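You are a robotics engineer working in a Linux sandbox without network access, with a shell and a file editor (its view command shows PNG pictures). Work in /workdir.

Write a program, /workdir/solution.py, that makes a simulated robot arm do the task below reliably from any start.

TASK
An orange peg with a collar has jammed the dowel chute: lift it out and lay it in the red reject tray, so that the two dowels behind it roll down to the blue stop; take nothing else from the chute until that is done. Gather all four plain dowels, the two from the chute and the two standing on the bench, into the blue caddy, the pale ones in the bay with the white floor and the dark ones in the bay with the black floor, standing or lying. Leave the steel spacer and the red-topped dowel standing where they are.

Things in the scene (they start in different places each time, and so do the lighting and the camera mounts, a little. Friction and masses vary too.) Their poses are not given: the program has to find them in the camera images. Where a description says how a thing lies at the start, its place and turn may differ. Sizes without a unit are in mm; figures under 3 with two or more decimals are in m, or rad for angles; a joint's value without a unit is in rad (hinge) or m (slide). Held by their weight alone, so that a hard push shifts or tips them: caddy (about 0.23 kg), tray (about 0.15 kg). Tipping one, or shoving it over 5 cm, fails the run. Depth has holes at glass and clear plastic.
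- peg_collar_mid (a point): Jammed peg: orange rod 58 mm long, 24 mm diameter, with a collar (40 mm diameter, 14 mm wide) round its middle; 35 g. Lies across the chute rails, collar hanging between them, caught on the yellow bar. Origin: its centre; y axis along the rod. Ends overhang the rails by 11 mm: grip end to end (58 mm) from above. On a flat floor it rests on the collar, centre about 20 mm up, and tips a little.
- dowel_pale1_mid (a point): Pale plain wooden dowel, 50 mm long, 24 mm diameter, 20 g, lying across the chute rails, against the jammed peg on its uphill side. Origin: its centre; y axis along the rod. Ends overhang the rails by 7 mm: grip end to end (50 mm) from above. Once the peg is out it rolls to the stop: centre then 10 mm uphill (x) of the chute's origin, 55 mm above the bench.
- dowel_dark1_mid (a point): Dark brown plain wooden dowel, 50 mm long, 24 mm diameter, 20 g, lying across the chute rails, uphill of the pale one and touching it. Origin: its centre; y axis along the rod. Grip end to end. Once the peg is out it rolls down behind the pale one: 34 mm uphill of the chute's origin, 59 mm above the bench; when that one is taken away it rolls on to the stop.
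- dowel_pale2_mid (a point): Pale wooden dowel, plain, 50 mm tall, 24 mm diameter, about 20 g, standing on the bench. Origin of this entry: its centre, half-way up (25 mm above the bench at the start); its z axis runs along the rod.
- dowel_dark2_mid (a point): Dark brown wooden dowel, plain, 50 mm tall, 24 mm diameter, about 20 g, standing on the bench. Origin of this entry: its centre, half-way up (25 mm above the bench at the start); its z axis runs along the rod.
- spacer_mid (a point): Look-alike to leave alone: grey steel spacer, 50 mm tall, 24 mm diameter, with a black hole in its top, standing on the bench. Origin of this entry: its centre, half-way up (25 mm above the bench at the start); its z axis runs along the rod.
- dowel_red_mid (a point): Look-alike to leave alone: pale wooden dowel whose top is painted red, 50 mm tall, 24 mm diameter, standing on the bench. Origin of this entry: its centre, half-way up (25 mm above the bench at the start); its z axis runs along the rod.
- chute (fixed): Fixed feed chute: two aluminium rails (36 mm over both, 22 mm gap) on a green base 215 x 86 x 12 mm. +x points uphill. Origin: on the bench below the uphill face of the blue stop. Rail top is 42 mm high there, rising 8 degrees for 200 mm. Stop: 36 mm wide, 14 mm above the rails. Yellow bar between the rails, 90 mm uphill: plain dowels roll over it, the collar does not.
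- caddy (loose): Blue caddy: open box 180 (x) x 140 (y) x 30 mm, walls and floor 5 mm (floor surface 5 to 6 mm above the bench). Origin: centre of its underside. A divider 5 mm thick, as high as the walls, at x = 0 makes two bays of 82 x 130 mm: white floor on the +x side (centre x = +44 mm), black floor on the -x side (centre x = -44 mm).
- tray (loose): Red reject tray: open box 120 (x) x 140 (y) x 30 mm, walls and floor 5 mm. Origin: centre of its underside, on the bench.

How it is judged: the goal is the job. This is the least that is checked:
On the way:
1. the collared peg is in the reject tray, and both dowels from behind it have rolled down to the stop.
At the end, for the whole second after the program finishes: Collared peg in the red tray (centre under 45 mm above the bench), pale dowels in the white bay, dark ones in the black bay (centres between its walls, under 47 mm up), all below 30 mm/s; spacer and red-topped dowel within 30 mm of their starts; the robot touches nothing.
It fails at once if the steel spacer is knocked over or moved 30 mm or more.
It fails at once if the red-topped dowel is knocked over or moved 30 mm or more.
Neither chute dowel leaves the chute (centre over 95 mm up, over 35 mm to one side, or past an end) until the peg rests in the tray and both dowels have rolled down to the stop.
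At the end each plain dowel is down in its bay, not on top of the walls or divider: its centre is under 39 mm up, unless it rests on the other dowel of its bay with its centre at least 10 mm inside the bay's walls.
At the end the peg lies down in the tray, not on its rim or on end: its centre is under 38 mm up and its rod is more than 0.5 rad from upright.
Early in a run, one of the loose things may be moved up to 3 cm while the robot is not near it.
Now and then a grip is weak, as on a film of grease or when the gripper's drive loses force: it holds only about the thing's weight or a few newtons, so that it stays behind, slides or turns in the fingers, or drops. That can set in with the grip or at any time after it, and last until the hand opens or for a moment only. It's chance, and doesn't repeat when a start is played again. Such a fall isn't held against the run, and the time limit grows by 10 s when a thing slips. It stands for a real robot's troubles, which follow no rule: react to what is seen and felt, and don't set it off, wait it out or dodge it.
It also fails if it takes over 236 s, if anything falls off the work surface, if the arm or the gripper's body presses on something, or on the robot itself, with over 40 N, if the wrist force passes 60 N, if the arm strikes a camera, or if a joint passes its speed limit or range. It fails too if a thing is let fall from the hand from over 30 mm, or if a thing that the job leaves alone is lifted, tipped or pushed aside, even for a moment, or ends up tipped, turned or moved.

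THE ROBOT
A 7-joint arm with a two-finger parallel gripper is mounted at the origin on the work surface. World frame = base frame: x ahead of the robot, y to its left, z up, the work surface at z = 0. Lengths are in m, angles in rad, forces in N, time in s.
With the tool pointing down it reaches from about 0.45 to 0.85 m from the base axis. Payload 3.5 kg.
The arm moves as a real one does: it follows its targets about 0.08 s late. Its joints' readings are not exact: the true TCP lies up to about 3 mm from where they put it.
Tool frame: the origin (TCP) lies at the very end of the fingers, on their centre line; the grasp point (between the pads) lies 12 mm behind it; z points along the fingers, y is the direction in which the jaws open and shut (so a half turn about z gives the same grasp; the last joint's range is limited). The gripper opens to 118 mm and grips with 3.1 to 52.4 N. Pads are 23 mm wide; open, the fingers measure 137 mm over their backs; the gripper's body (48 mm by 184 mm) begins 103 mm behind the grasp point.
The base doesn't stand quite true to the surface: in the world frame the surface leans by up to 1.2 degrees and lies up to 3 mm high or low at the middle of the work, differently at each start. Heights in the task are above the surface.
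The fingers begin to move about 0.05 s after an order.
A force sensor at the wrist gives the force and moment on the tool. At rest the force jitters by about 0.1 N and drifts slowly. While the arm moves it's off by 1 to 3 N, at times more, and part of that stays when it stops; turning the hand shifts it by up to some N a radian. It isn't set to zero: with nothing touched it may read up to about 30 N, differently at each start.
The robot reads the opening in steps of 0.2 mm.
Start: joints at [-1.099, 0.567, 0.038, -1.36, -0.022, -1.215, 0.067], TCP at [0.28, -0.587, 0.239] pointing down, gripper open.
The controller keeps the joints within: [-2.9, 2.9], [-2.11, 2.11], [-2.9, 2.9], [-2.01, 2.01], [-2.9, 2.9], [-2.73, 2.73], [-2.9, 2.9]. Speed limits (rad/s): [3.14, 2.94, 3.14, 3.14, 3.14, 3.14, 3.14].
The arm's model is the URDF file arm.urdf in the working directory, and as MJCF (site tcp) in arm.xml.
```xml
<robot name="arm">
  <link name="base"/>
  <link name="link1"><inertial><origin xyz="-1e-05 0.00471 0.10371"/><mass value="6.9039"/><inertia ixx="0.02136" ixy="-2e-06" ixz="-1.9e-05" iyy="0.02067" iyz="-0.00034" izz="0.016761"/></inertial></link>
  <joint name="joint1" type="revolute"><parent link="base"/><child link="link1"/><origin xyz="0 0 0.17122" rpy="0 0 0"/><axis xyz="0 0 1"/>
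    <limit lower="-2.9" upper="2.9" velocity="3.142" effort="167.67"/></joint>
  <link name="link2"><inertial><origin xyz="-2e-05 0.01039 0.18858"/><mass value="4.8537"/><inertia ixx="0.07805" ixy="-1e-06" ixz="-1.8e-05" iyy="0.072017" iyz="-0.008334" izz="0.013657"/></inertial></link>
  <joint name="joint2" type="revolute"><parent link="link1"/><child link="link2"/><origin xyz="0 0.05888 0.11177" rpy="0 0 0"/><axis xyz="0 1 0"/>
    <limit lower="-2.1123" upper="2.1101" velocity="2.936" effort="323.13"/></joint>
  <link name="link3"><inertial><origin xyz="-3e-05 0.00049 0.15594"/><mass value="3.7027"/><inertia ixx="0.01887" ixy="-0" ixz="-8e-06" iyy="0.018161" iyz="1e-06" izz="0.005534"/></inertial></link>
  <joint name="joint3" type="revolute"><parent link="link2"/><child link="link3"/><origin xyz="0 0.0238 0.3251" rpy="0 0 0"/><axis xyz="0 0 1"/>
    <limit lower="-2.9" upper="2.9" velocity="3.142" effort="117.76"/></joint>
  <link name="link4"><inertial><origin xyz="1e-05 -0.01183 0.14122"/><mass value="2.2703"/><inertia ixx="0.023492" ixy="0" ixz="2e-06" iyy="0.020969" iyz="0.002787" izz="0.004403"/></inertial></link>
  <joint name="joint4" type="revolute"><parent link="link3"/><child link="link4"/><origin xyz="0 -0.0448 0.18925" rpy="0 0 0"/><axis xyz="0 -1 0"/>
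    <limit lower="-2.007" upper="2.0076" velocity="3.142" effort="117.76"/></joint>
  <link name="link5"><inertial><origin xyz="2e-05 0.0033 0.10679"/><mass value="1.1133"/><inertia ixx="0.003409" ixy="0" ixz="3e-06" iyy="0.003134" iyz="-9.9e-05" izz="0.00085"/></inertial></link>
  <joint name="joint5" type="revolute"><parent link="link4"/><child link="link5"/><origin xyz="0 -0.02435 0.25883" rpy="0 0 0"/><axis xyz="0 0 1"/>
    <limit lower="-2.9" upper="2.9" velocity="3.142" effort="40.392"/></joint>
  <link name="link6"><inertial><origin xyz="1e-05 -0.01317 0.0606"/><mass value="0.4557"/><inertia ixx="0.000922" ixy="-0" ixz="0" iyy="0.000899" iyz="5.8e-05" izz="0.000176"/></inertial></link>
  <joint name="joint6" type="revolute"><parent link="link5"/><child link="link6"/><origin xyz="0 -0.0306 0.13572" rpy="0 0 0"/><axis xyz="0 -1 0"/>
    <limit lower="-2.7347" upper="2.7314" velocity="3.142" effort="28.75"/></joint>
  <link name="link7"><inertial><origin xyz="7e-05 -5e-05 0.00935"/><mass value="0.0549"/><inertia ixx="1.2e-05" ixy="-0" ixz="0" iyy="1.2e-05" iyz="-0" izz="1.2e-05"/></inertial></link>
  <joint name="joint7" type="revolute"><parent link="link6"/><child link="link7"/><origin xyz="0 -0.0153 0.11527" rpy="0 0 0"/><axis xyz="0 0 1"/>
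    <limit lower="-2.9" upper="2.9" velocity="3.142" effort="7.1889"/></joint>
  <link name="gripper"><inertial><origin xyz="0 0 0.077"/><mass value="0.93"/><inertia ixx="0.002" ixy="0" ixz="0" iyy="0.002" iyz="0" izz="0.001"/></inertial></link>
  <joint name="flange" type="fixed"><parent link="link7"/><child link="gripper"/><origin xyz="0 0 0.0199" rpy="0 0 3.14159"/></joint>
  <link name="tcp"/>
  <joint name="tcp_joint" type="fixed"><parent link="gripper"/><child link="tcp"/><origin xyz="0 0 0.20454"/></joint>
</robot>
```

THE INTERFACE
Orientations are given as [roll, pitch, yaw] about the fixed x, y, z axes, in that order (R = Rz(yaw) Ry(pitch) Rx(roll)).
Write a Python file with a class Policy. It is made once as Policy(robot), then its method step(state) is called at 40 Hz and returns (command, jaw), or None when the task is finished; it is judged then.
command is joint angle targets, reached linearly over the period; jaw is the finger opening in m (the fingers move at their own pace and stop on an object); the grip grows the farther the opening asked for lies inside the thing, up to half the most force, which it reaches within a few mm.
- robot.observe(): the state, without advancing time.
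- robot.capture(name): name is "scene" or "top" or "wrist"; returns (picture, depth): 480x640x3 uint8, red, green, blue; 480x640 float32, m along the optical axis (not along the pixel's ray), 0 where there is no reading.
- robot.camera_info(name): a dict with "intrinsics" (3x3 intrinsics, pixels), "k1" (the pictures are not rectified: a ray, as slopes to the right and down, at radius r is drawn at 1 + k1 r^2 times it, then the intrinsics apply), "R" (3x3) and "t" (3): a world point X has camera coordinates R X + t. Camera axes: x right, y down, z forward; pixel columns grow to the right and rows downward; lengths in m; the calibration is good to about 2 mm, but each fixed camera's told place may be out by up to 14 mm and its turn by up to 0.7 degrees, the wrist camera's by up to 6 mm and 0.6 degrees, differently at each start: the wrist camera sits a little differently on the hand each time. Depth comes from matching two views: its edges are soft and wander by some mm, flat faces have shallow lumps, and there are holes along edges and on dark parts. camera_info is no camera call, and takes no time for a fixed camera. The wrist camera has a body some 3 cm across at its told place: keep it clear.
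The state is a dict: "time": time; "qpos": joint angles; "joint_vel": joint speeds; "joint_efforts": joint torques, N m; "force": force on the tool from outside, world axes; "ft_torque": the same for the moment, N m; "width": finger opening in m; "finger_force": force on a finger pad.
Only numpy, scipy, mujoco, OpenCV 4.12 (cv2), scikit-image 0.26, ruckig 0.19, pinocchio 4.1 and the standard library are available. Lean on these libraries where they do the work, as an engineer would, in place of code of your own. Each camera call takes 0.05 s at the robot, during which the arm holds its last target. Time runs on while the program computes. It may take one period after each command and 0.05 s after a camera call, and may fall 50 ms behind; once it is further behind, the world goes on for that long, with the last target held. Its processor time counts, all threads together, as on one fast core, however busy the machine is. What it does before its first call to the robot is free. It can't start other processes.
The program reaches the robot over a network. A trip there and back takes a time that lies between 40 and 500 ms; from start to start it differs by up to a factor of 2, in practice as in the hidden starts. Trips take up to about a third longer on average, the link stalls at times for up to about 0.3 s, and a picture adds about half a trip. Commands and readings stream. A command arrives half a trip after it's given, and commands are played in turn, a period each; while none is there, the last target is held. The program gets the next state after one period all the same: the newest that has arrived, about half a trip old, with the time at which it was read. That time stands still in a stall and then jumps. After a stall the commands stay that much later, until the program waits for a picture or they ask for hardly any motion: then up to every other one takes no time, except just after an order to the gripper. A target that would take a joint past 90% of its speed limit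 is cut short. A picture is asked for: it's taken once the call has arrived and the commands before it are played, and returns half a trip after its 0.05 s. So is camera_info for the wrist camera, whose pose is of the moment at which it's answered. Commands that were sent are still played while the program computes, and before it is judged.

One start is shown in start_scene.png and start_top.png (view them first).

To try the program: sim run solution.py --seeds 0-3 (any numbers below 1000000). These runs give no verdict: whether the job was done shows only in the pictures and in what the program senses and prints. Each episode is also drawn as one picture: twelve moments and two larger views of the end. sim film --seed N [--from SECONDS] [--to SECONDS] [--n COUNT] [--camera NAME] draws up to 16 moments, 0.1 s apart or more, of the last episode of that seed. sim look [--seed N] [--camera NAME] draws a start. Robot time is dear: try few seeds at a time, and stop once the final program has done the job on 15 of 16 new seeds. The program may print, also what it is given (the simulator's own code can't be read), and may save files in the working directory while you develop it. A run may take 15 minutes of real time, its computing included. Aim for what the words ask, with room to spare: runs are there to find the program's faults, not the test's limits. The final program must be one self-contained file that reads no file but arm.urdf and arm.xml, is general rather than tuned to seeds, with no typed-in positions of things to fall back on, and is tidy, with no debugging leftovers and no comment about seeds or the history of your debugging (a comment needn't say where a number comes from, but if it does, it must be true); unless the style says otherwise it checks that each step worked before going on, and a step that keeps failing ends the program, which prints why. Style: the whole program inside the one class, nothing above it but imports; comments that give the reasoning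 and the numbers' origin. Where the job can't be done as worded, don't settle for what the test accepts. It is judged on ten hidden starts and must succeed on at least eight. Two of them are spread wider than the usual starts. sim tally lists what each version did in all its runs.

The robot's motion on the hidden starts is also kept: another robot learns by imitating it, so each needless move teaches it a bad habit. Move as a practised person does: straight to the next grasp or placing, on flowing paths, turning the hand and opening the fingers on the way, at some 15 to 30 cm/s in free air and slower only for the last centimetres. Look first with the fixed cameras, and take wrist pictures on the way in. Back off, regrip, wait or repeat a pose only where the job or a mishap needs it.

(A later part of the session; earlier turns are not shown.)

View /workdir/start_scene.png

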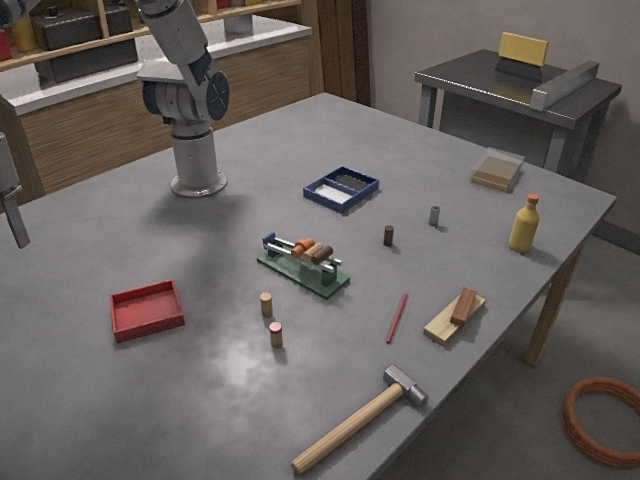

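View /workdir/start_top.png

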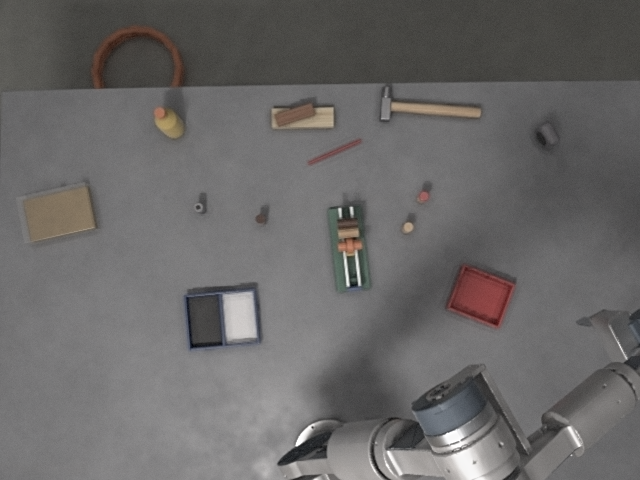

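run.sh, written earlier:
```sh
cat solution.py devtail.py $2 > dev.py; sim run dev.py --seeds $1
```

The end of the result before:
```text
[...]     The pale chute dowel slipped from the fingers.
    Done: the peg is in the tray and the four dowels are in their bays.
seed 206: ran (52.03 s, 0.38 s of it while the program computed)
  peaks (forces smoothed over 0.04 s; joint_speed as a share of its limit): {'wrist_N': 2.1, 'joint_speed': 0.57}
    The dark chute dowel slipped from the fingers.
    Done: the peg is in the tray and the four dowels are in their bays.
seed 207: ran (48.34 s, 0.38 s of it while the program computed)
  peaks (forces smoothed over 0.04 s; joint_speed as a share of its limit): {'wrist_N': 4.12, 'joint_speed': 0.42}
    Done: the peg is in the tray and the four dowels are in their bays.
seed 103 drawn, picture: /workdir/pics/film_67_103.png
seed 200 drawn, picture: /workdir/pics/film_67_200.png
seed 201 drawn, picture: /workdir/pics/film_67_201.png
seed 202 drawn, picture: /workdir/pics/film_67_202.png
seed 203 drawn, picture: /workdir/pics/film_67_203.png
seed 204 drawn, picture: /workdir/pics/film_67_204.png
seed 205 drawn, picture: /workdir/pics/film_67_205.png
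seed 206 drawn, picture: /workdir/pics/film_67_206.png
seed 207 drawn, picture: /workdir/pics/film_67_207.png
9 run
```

```bash
cd /workdir; sim run solution.py --seeds 208-215 | grep -v -e printed -e drawn
python3 - <<'E'
import cv2,glob,numpy as np
for n,S in(('a',range(200,208)),('b',range(208,216))):
    o=[]
    for s in S:
        im=cv2.imread(glob.glob('pics/film_*_%d.png'%s)[0])
        t=np.hstack([np.vstack([im[:225,:300],im[450:675,900:]]),im[675:,100:500],im[675:,750:1080]]);cv2.putText(t,str(s),(310,30),0,.9,(0,255,255),2);o.append(t)
    cv2.imwrite(n+'.png',np.vstack([np.hstack(o[i:i+2]) for i in range(0,8,2)]))
E
```

View /workdir/a.png

View /workdir/b.png

```text
seed 208: ran (56.14 s, 0.85 s of it while the program computed)
  peaks (forces smoothed over 0.04 s; joint_speed as a share of its limit): {'wrist_N': 4.18, 'joint_speed': 0.49}
    The pale bench dowel slipped from the fingers.
    Done: the peg is in the tray and the four dowels are in their bays.
seed 209: ran (48.31 s, 0.38 s of it while the program computed)
  peaks (forces smoothed over 0.04 s; joint_speed as a share of its limit): {'wrist_N': 4.35, 'joint_speed': 0.42}
    Done: the peg is in the tray and the four dowels are in their bays.
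seed 210: ran (52.68 s, 0.41 s of it while the program computed)
  peaks (forces smoothed over 0.04 s; joint_speed as a share of its limit): {'wrist_N': 4.54, 'joint_speed': 0.41}
    The dark bench dowel slipped from the fingers.
    Done: the peg is in the tray and the four dowels are in their bays.
seed 211: ran (46.02 s, 0.43 s of it while the program computed)
  peaks (forces smoothed over 0.04 s; joint_speed as a share of its limit): {'wrist_N': 3.03, 'joint_speed': 0.43}
    Done: the peg is in the tray and the four dowels are in their bays.
seed 212: ran (49.13 s, 0.29 s of it while the program computed)
  peaks (forces smoothed over 0.04 s; joint_speed as a share of its limit): {'wrist_N': 3.29, 'joint_speed': 0.34}
    Done: the peg is in the tray and the four dowels are in their bays.
seed 213: ran (50.14 s, 0.37 s of it while the program computed)
  peaks (forces smoothed over 0.04 s; joint_speed as a share of its limit): {'wrist_N': 4.73, 'joint_speed': 0.45}
    Done: the peg is in the tray and the four dowels are in their bays.
seed 214: ran (48.65 s, 0.35 s of it while the program computed)
  peaks (forces smoothed over 0.04 s; joint_speed as a share of its limit): {'wrist_N': 20.49, 'joint_speed': 0.31}
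    Done: the peg is in the tray and the four dowels are in their bays.
seed 215: ran (51.12 s, 0.39 s of it while the program computed)
  peaks (forces smoothed over 0.04 s; joint_speed as a share of its limit): {'wrist_N': 20.96, 'joint_speed': 0.47}
    The pale chute dowel slipped from the fingers.
    Done: the peg is in the tray and the four dowels are in their bays.
8 run
```

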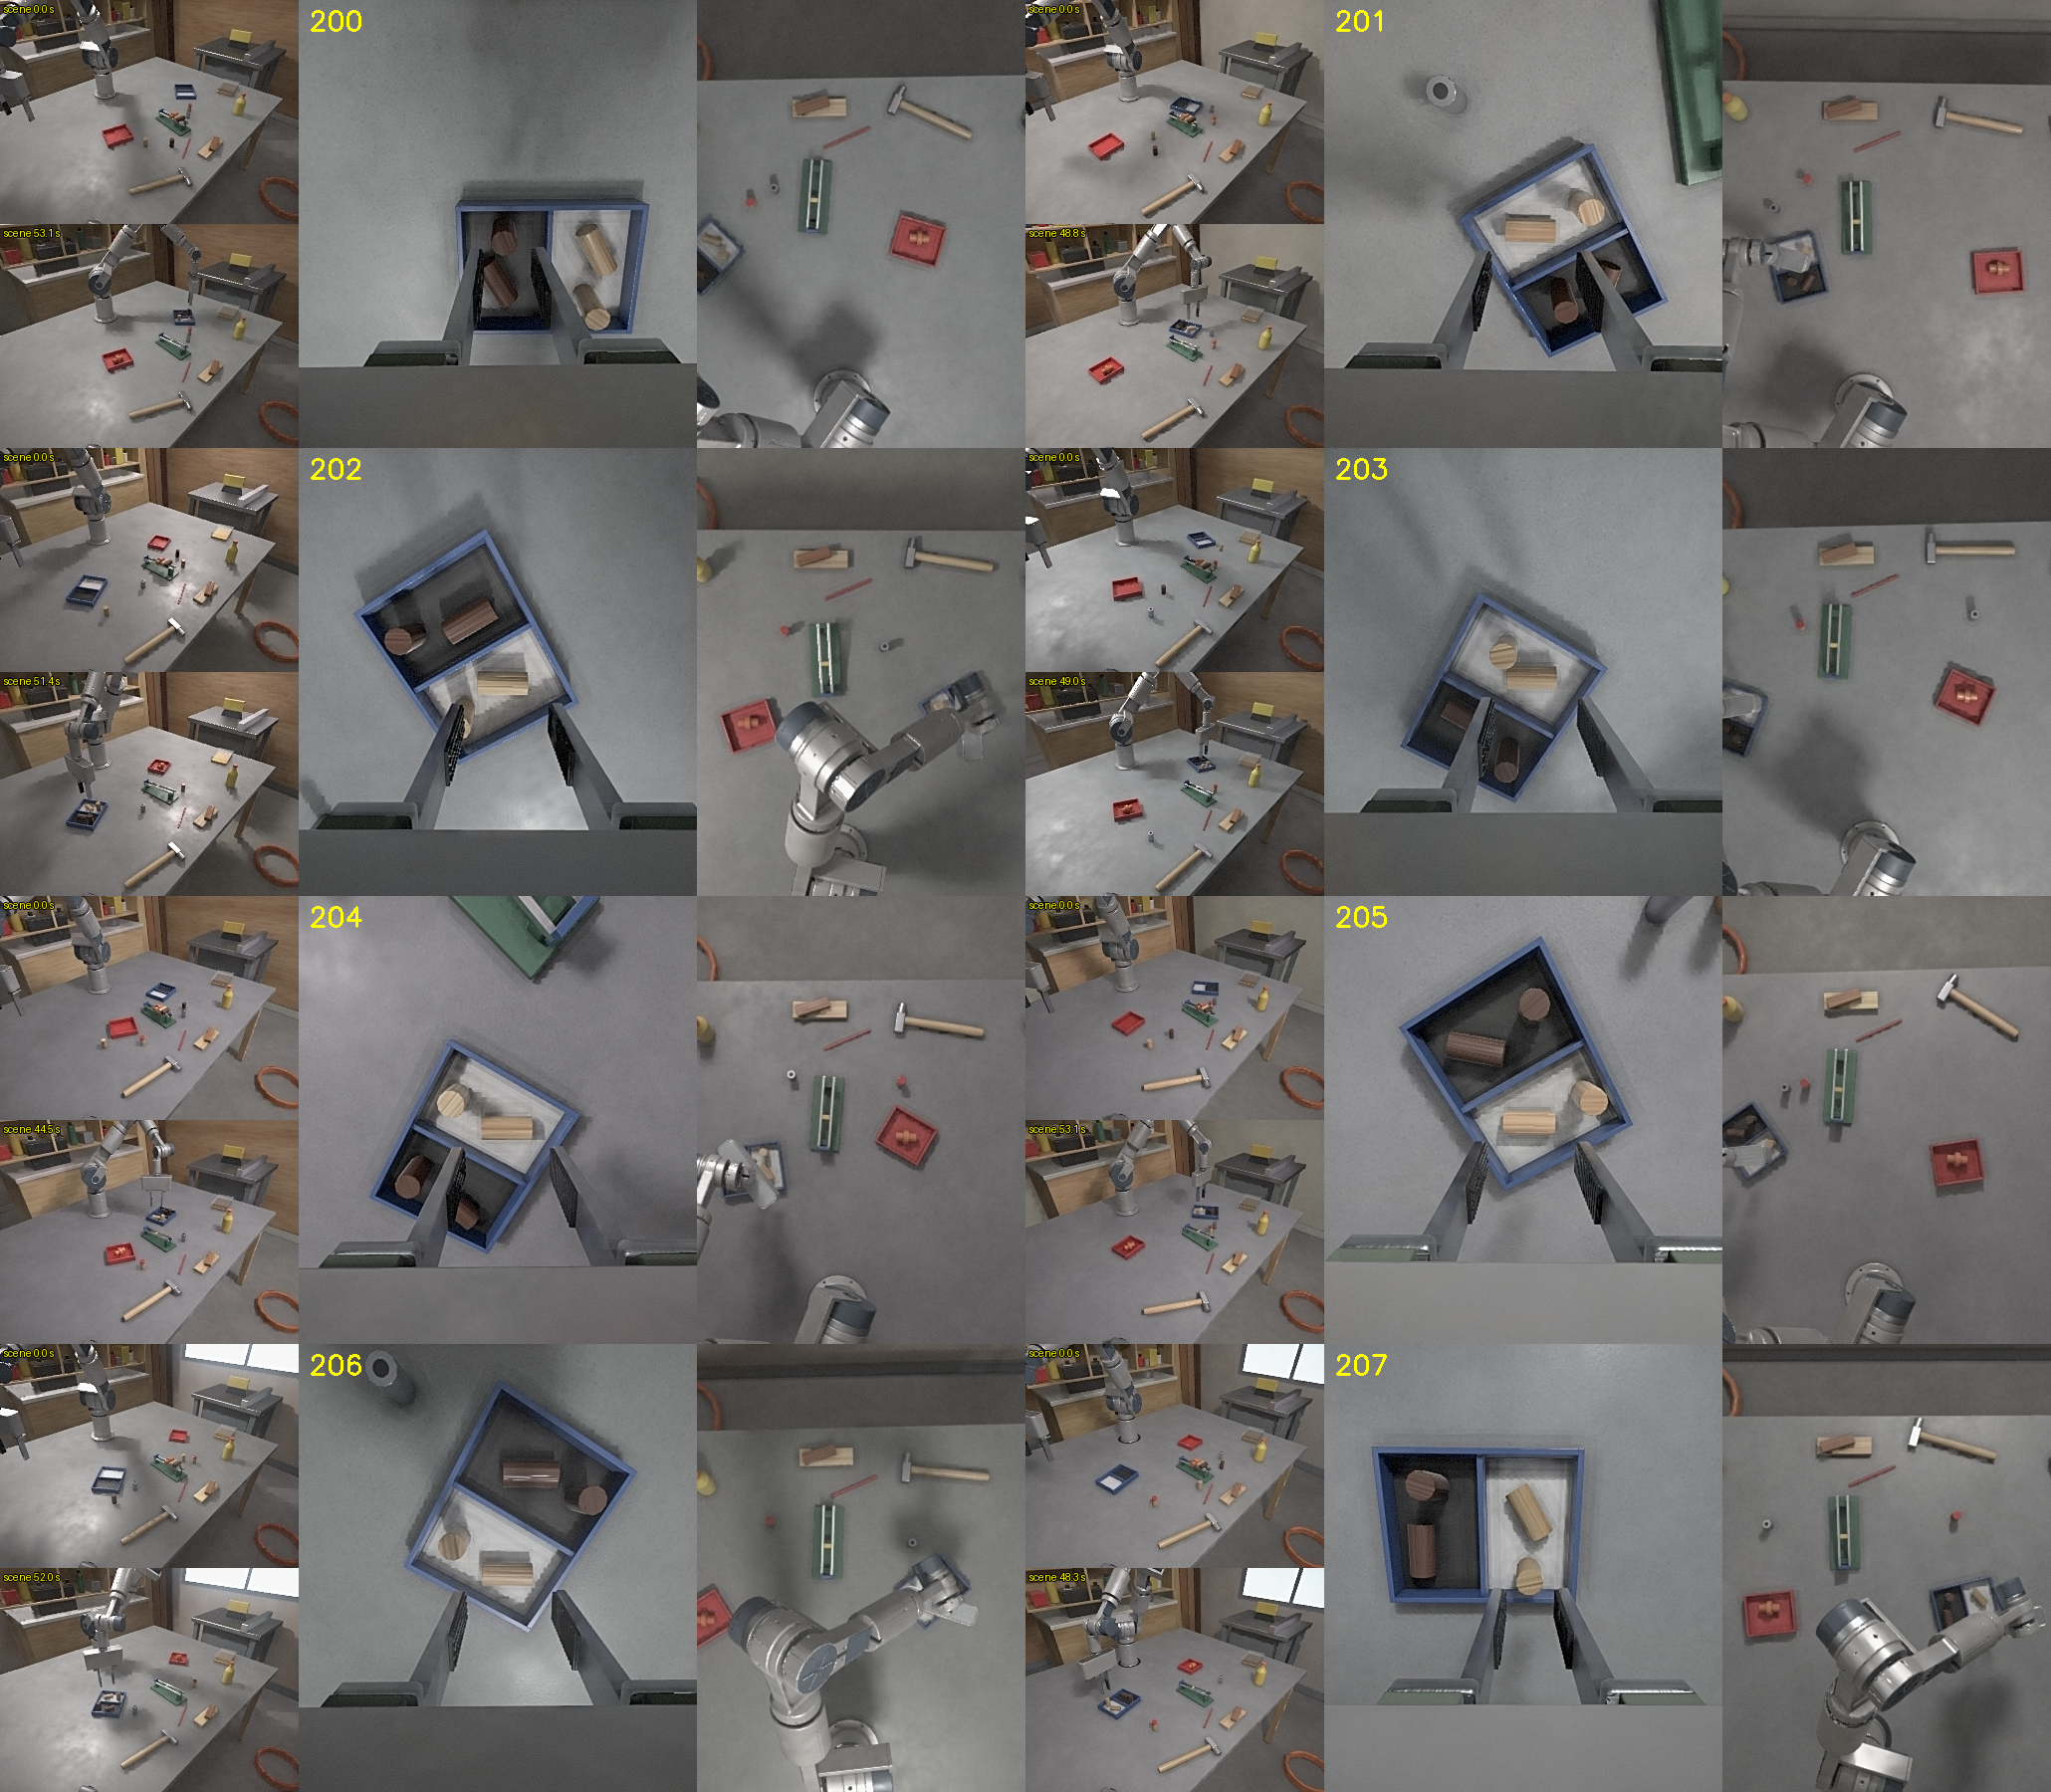

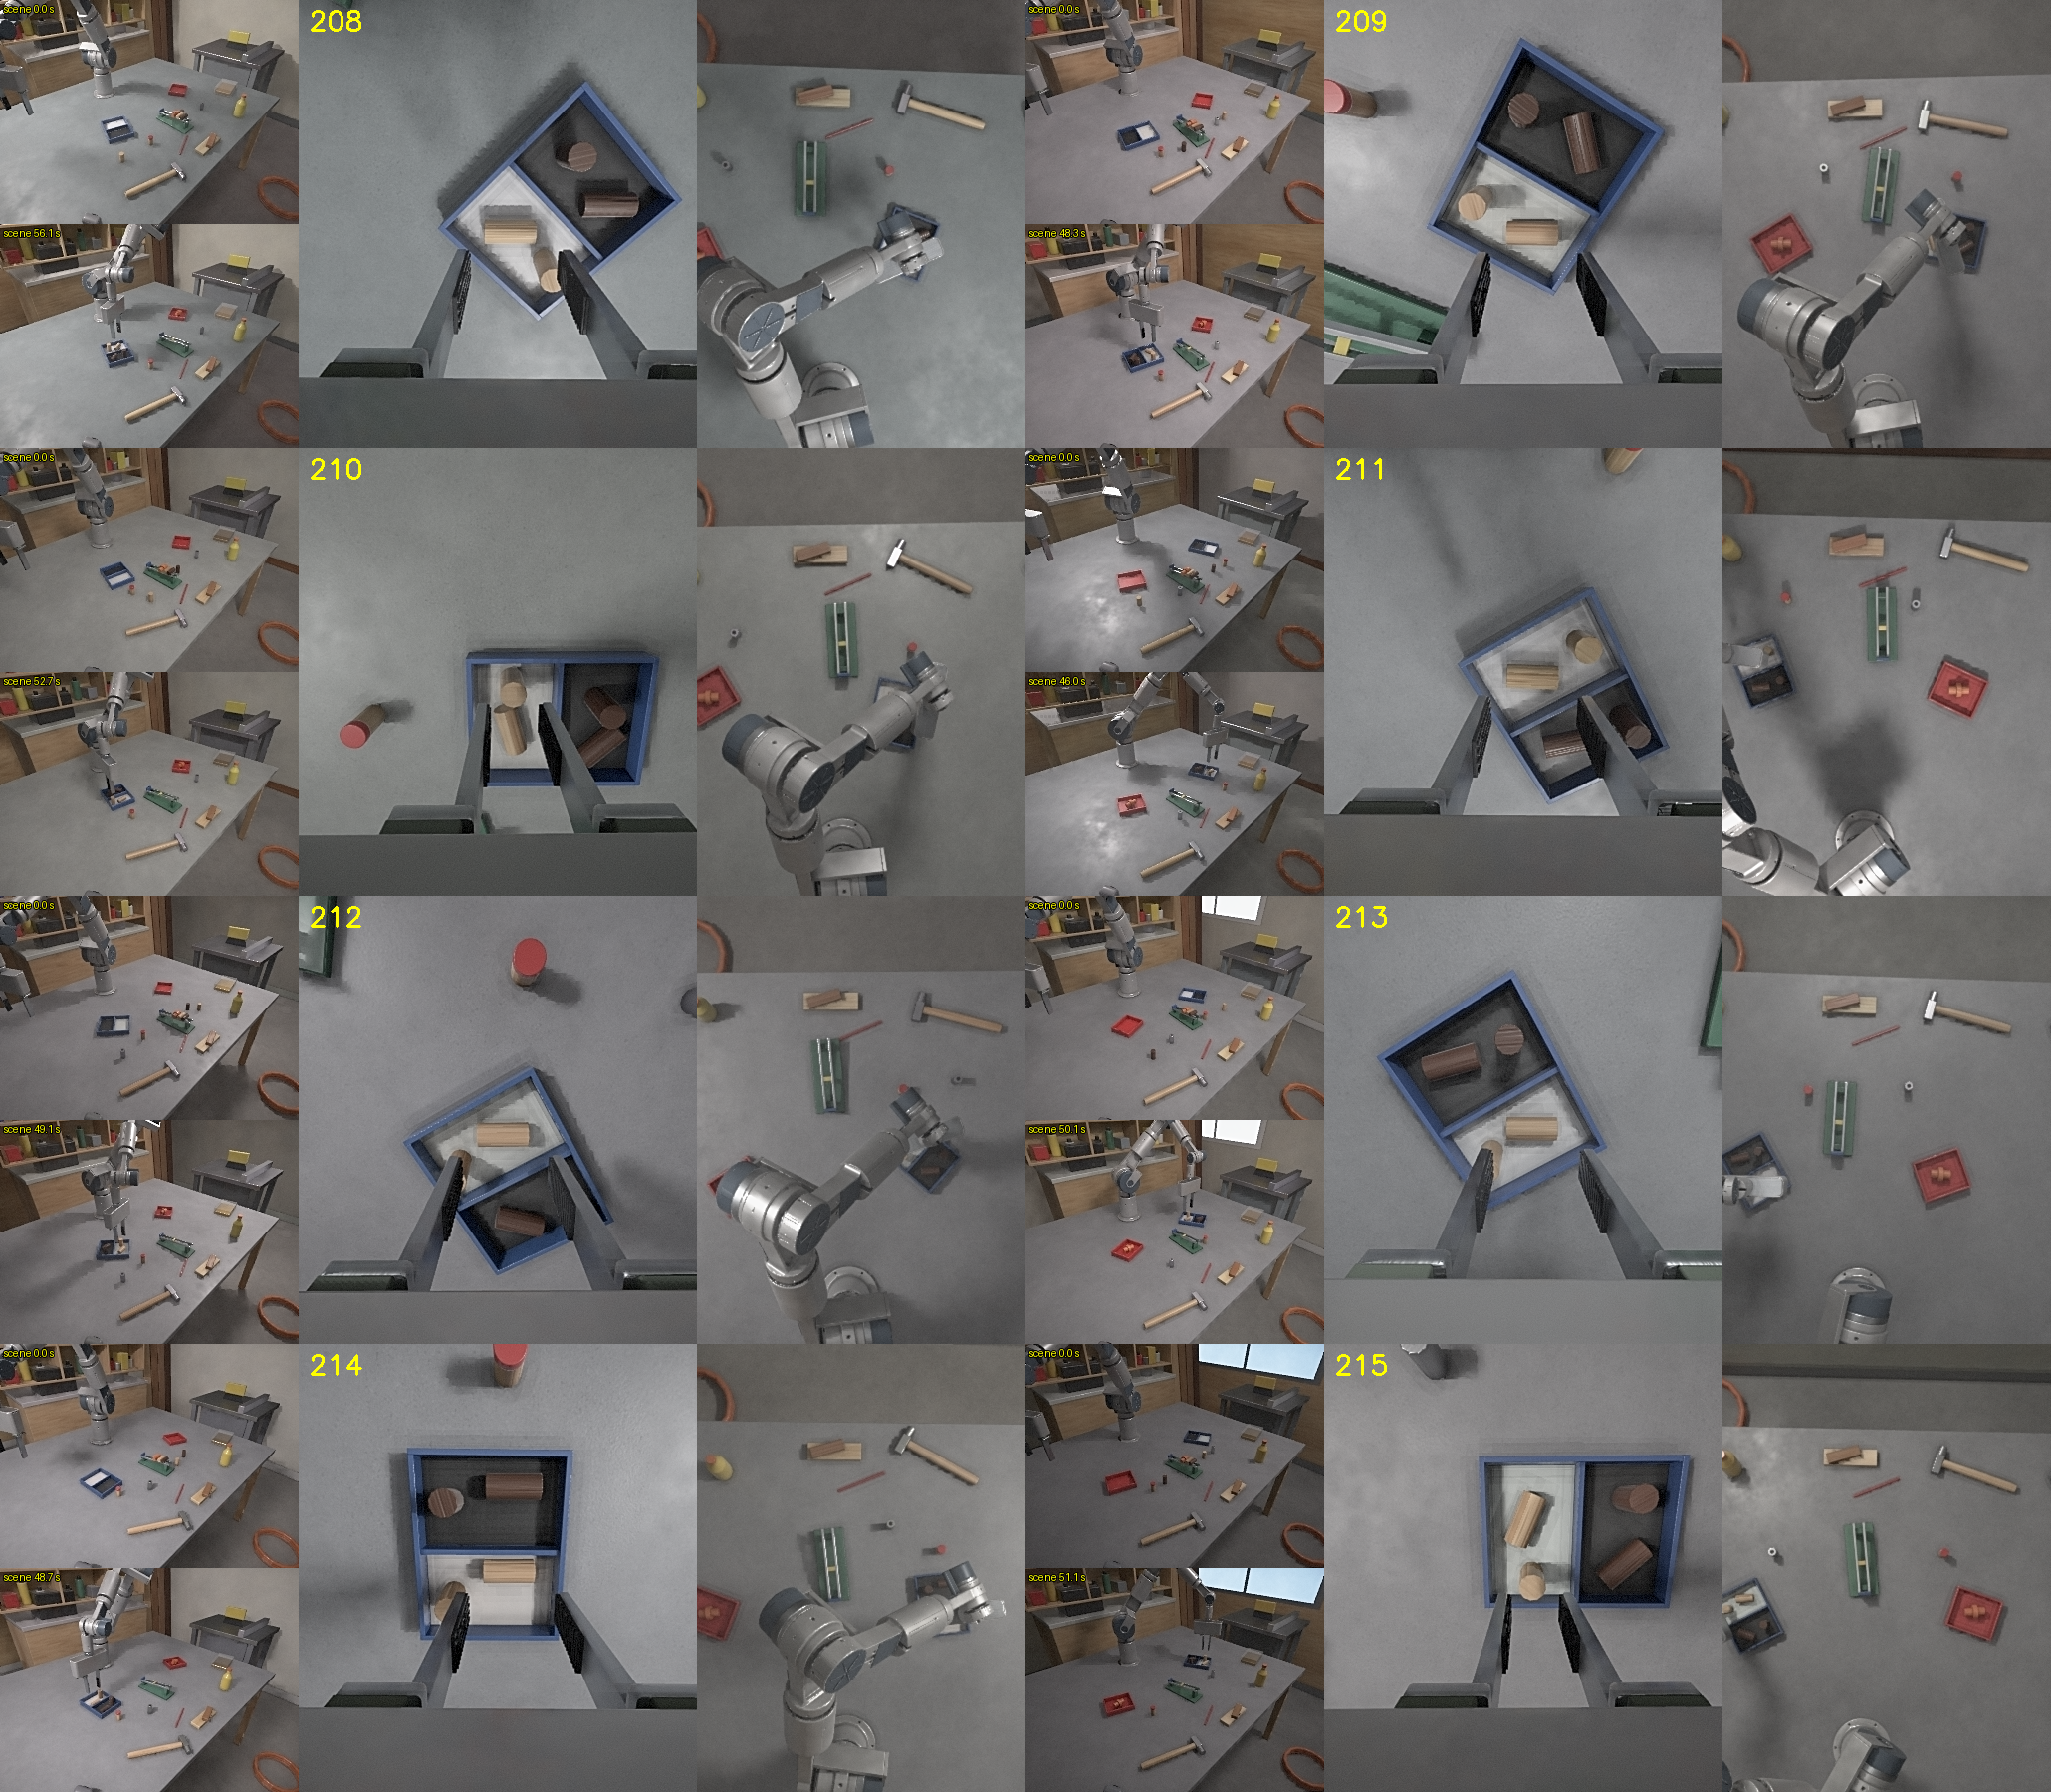

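```bash
cd /workdir; f=$(sim film --seed 212 --from 38 --to 49 --n 6 --camera wrist | grep -o '/workdir/[^ ]*png'); cp $f a.png; sim tally | tail -12; grep -n -i -E "seed [0-9]|debug|pickle|open\(|print\(" solution.py; head -14 solution.py; rm -rf d old dev.py t.py p_head.py probe.py v.py cal.py ik.py ik2.py f.py sh.py off.py bench.py ed.py drop.py devtail.py run.sh b.png tops.png scenes.png __pycache__; ls
```

View /workdir/a.png

```text
version 2, probe.py: 11 runs, on seeds 1-11; peak wrist force 0 N, highest fall 0 mm, largest shift of a thing to be left alone 0 mm
version 3, p_head.py: 4 runs, on seeds 5-8; peak wrist force 22 N, highest fall 0 mm, largest shift of a thing to be left alone 0 mm
version 4, t.py: 2 runs, on seeds 1-2; peak wrist force 15 N, highest fall 0 mm, largest shift of a thing to be left alone 0 mm
version 5, dev.py: 2 runs, on seeds 0-1; peak wrist force 8 N, highest fall 2 mm, largest shift of a thing to be left alone 0 mm
version 6, dev.py: 6 runs, on seeds 1-6; peak wrist force 50 N, highest fall 10 mm, largest shift of a thing to be left alone 0 mm
version 7, dev.py: 8 runs, on seeds 1,7-13; peak wrist force 6 N, highest fall 2 mm, largest shift of a thing to be left alone 0 mm
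version 8, dev.py: 4 runs, on seeds 14-17; peak wrist force 4 N, highest fall 104 mm, largest shift of a thing to be left alone 0 mm
version 9, dev.py: 4 runs, on seeds 14-17; peak wrist force 6 N, highest fall 93 mm, largest shift of a thing to be left alone 0 mm
version 10, dev.py: 4 runs, on seeds 18-21; peak wrist force 15 N, highest fall 92 mm, largest shift of a thing to be left alone 0 mm
version 11, dev.py: 4 runs, on seeds 20,22-24; peak wrist force 12 N, highest fall 95 mm, largest shift of a thing to be left alone 0 mm
version 12, solution.py: 8 runs, on seeds 100-107; peak wrist force 5 N, highest fall 3 mm, largest shift of a thing to be left alone 0 mm
version 13, solution.py as it stands: 17 runs, on seeds 103,200-215; peak wrist force 21 N, highest fall 3 mm, largest shift of a thing to be left alone 0 mm
80:            print(f"Stopped: {reason}")
93:                print("Done: the peg is in the tray and the four dowels are in their bays.")
133:                print(f"The {rod.name} {trouble}.")
import itertools
from types import SimpleNamespace

import cv2
import mujoco
import numpy as np
import ruckig
from scipy.ndimage import map_coordinates
from scipy.optimize import least_squares, minimize
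from scipy.spatial import KDTree


class Policy:
    """Clears the jammed chute and sorts the four plain dowels into the caddy.
a.png
arm.urdf
arm.xml
pics
solution.py
start_scene.png
start_top.png
```

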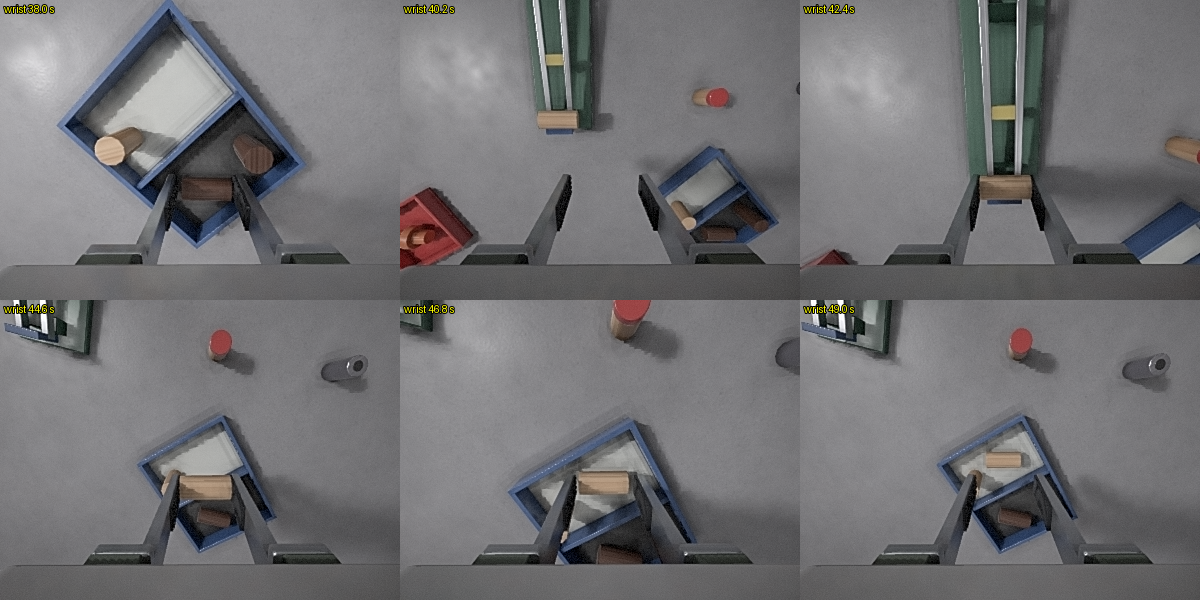

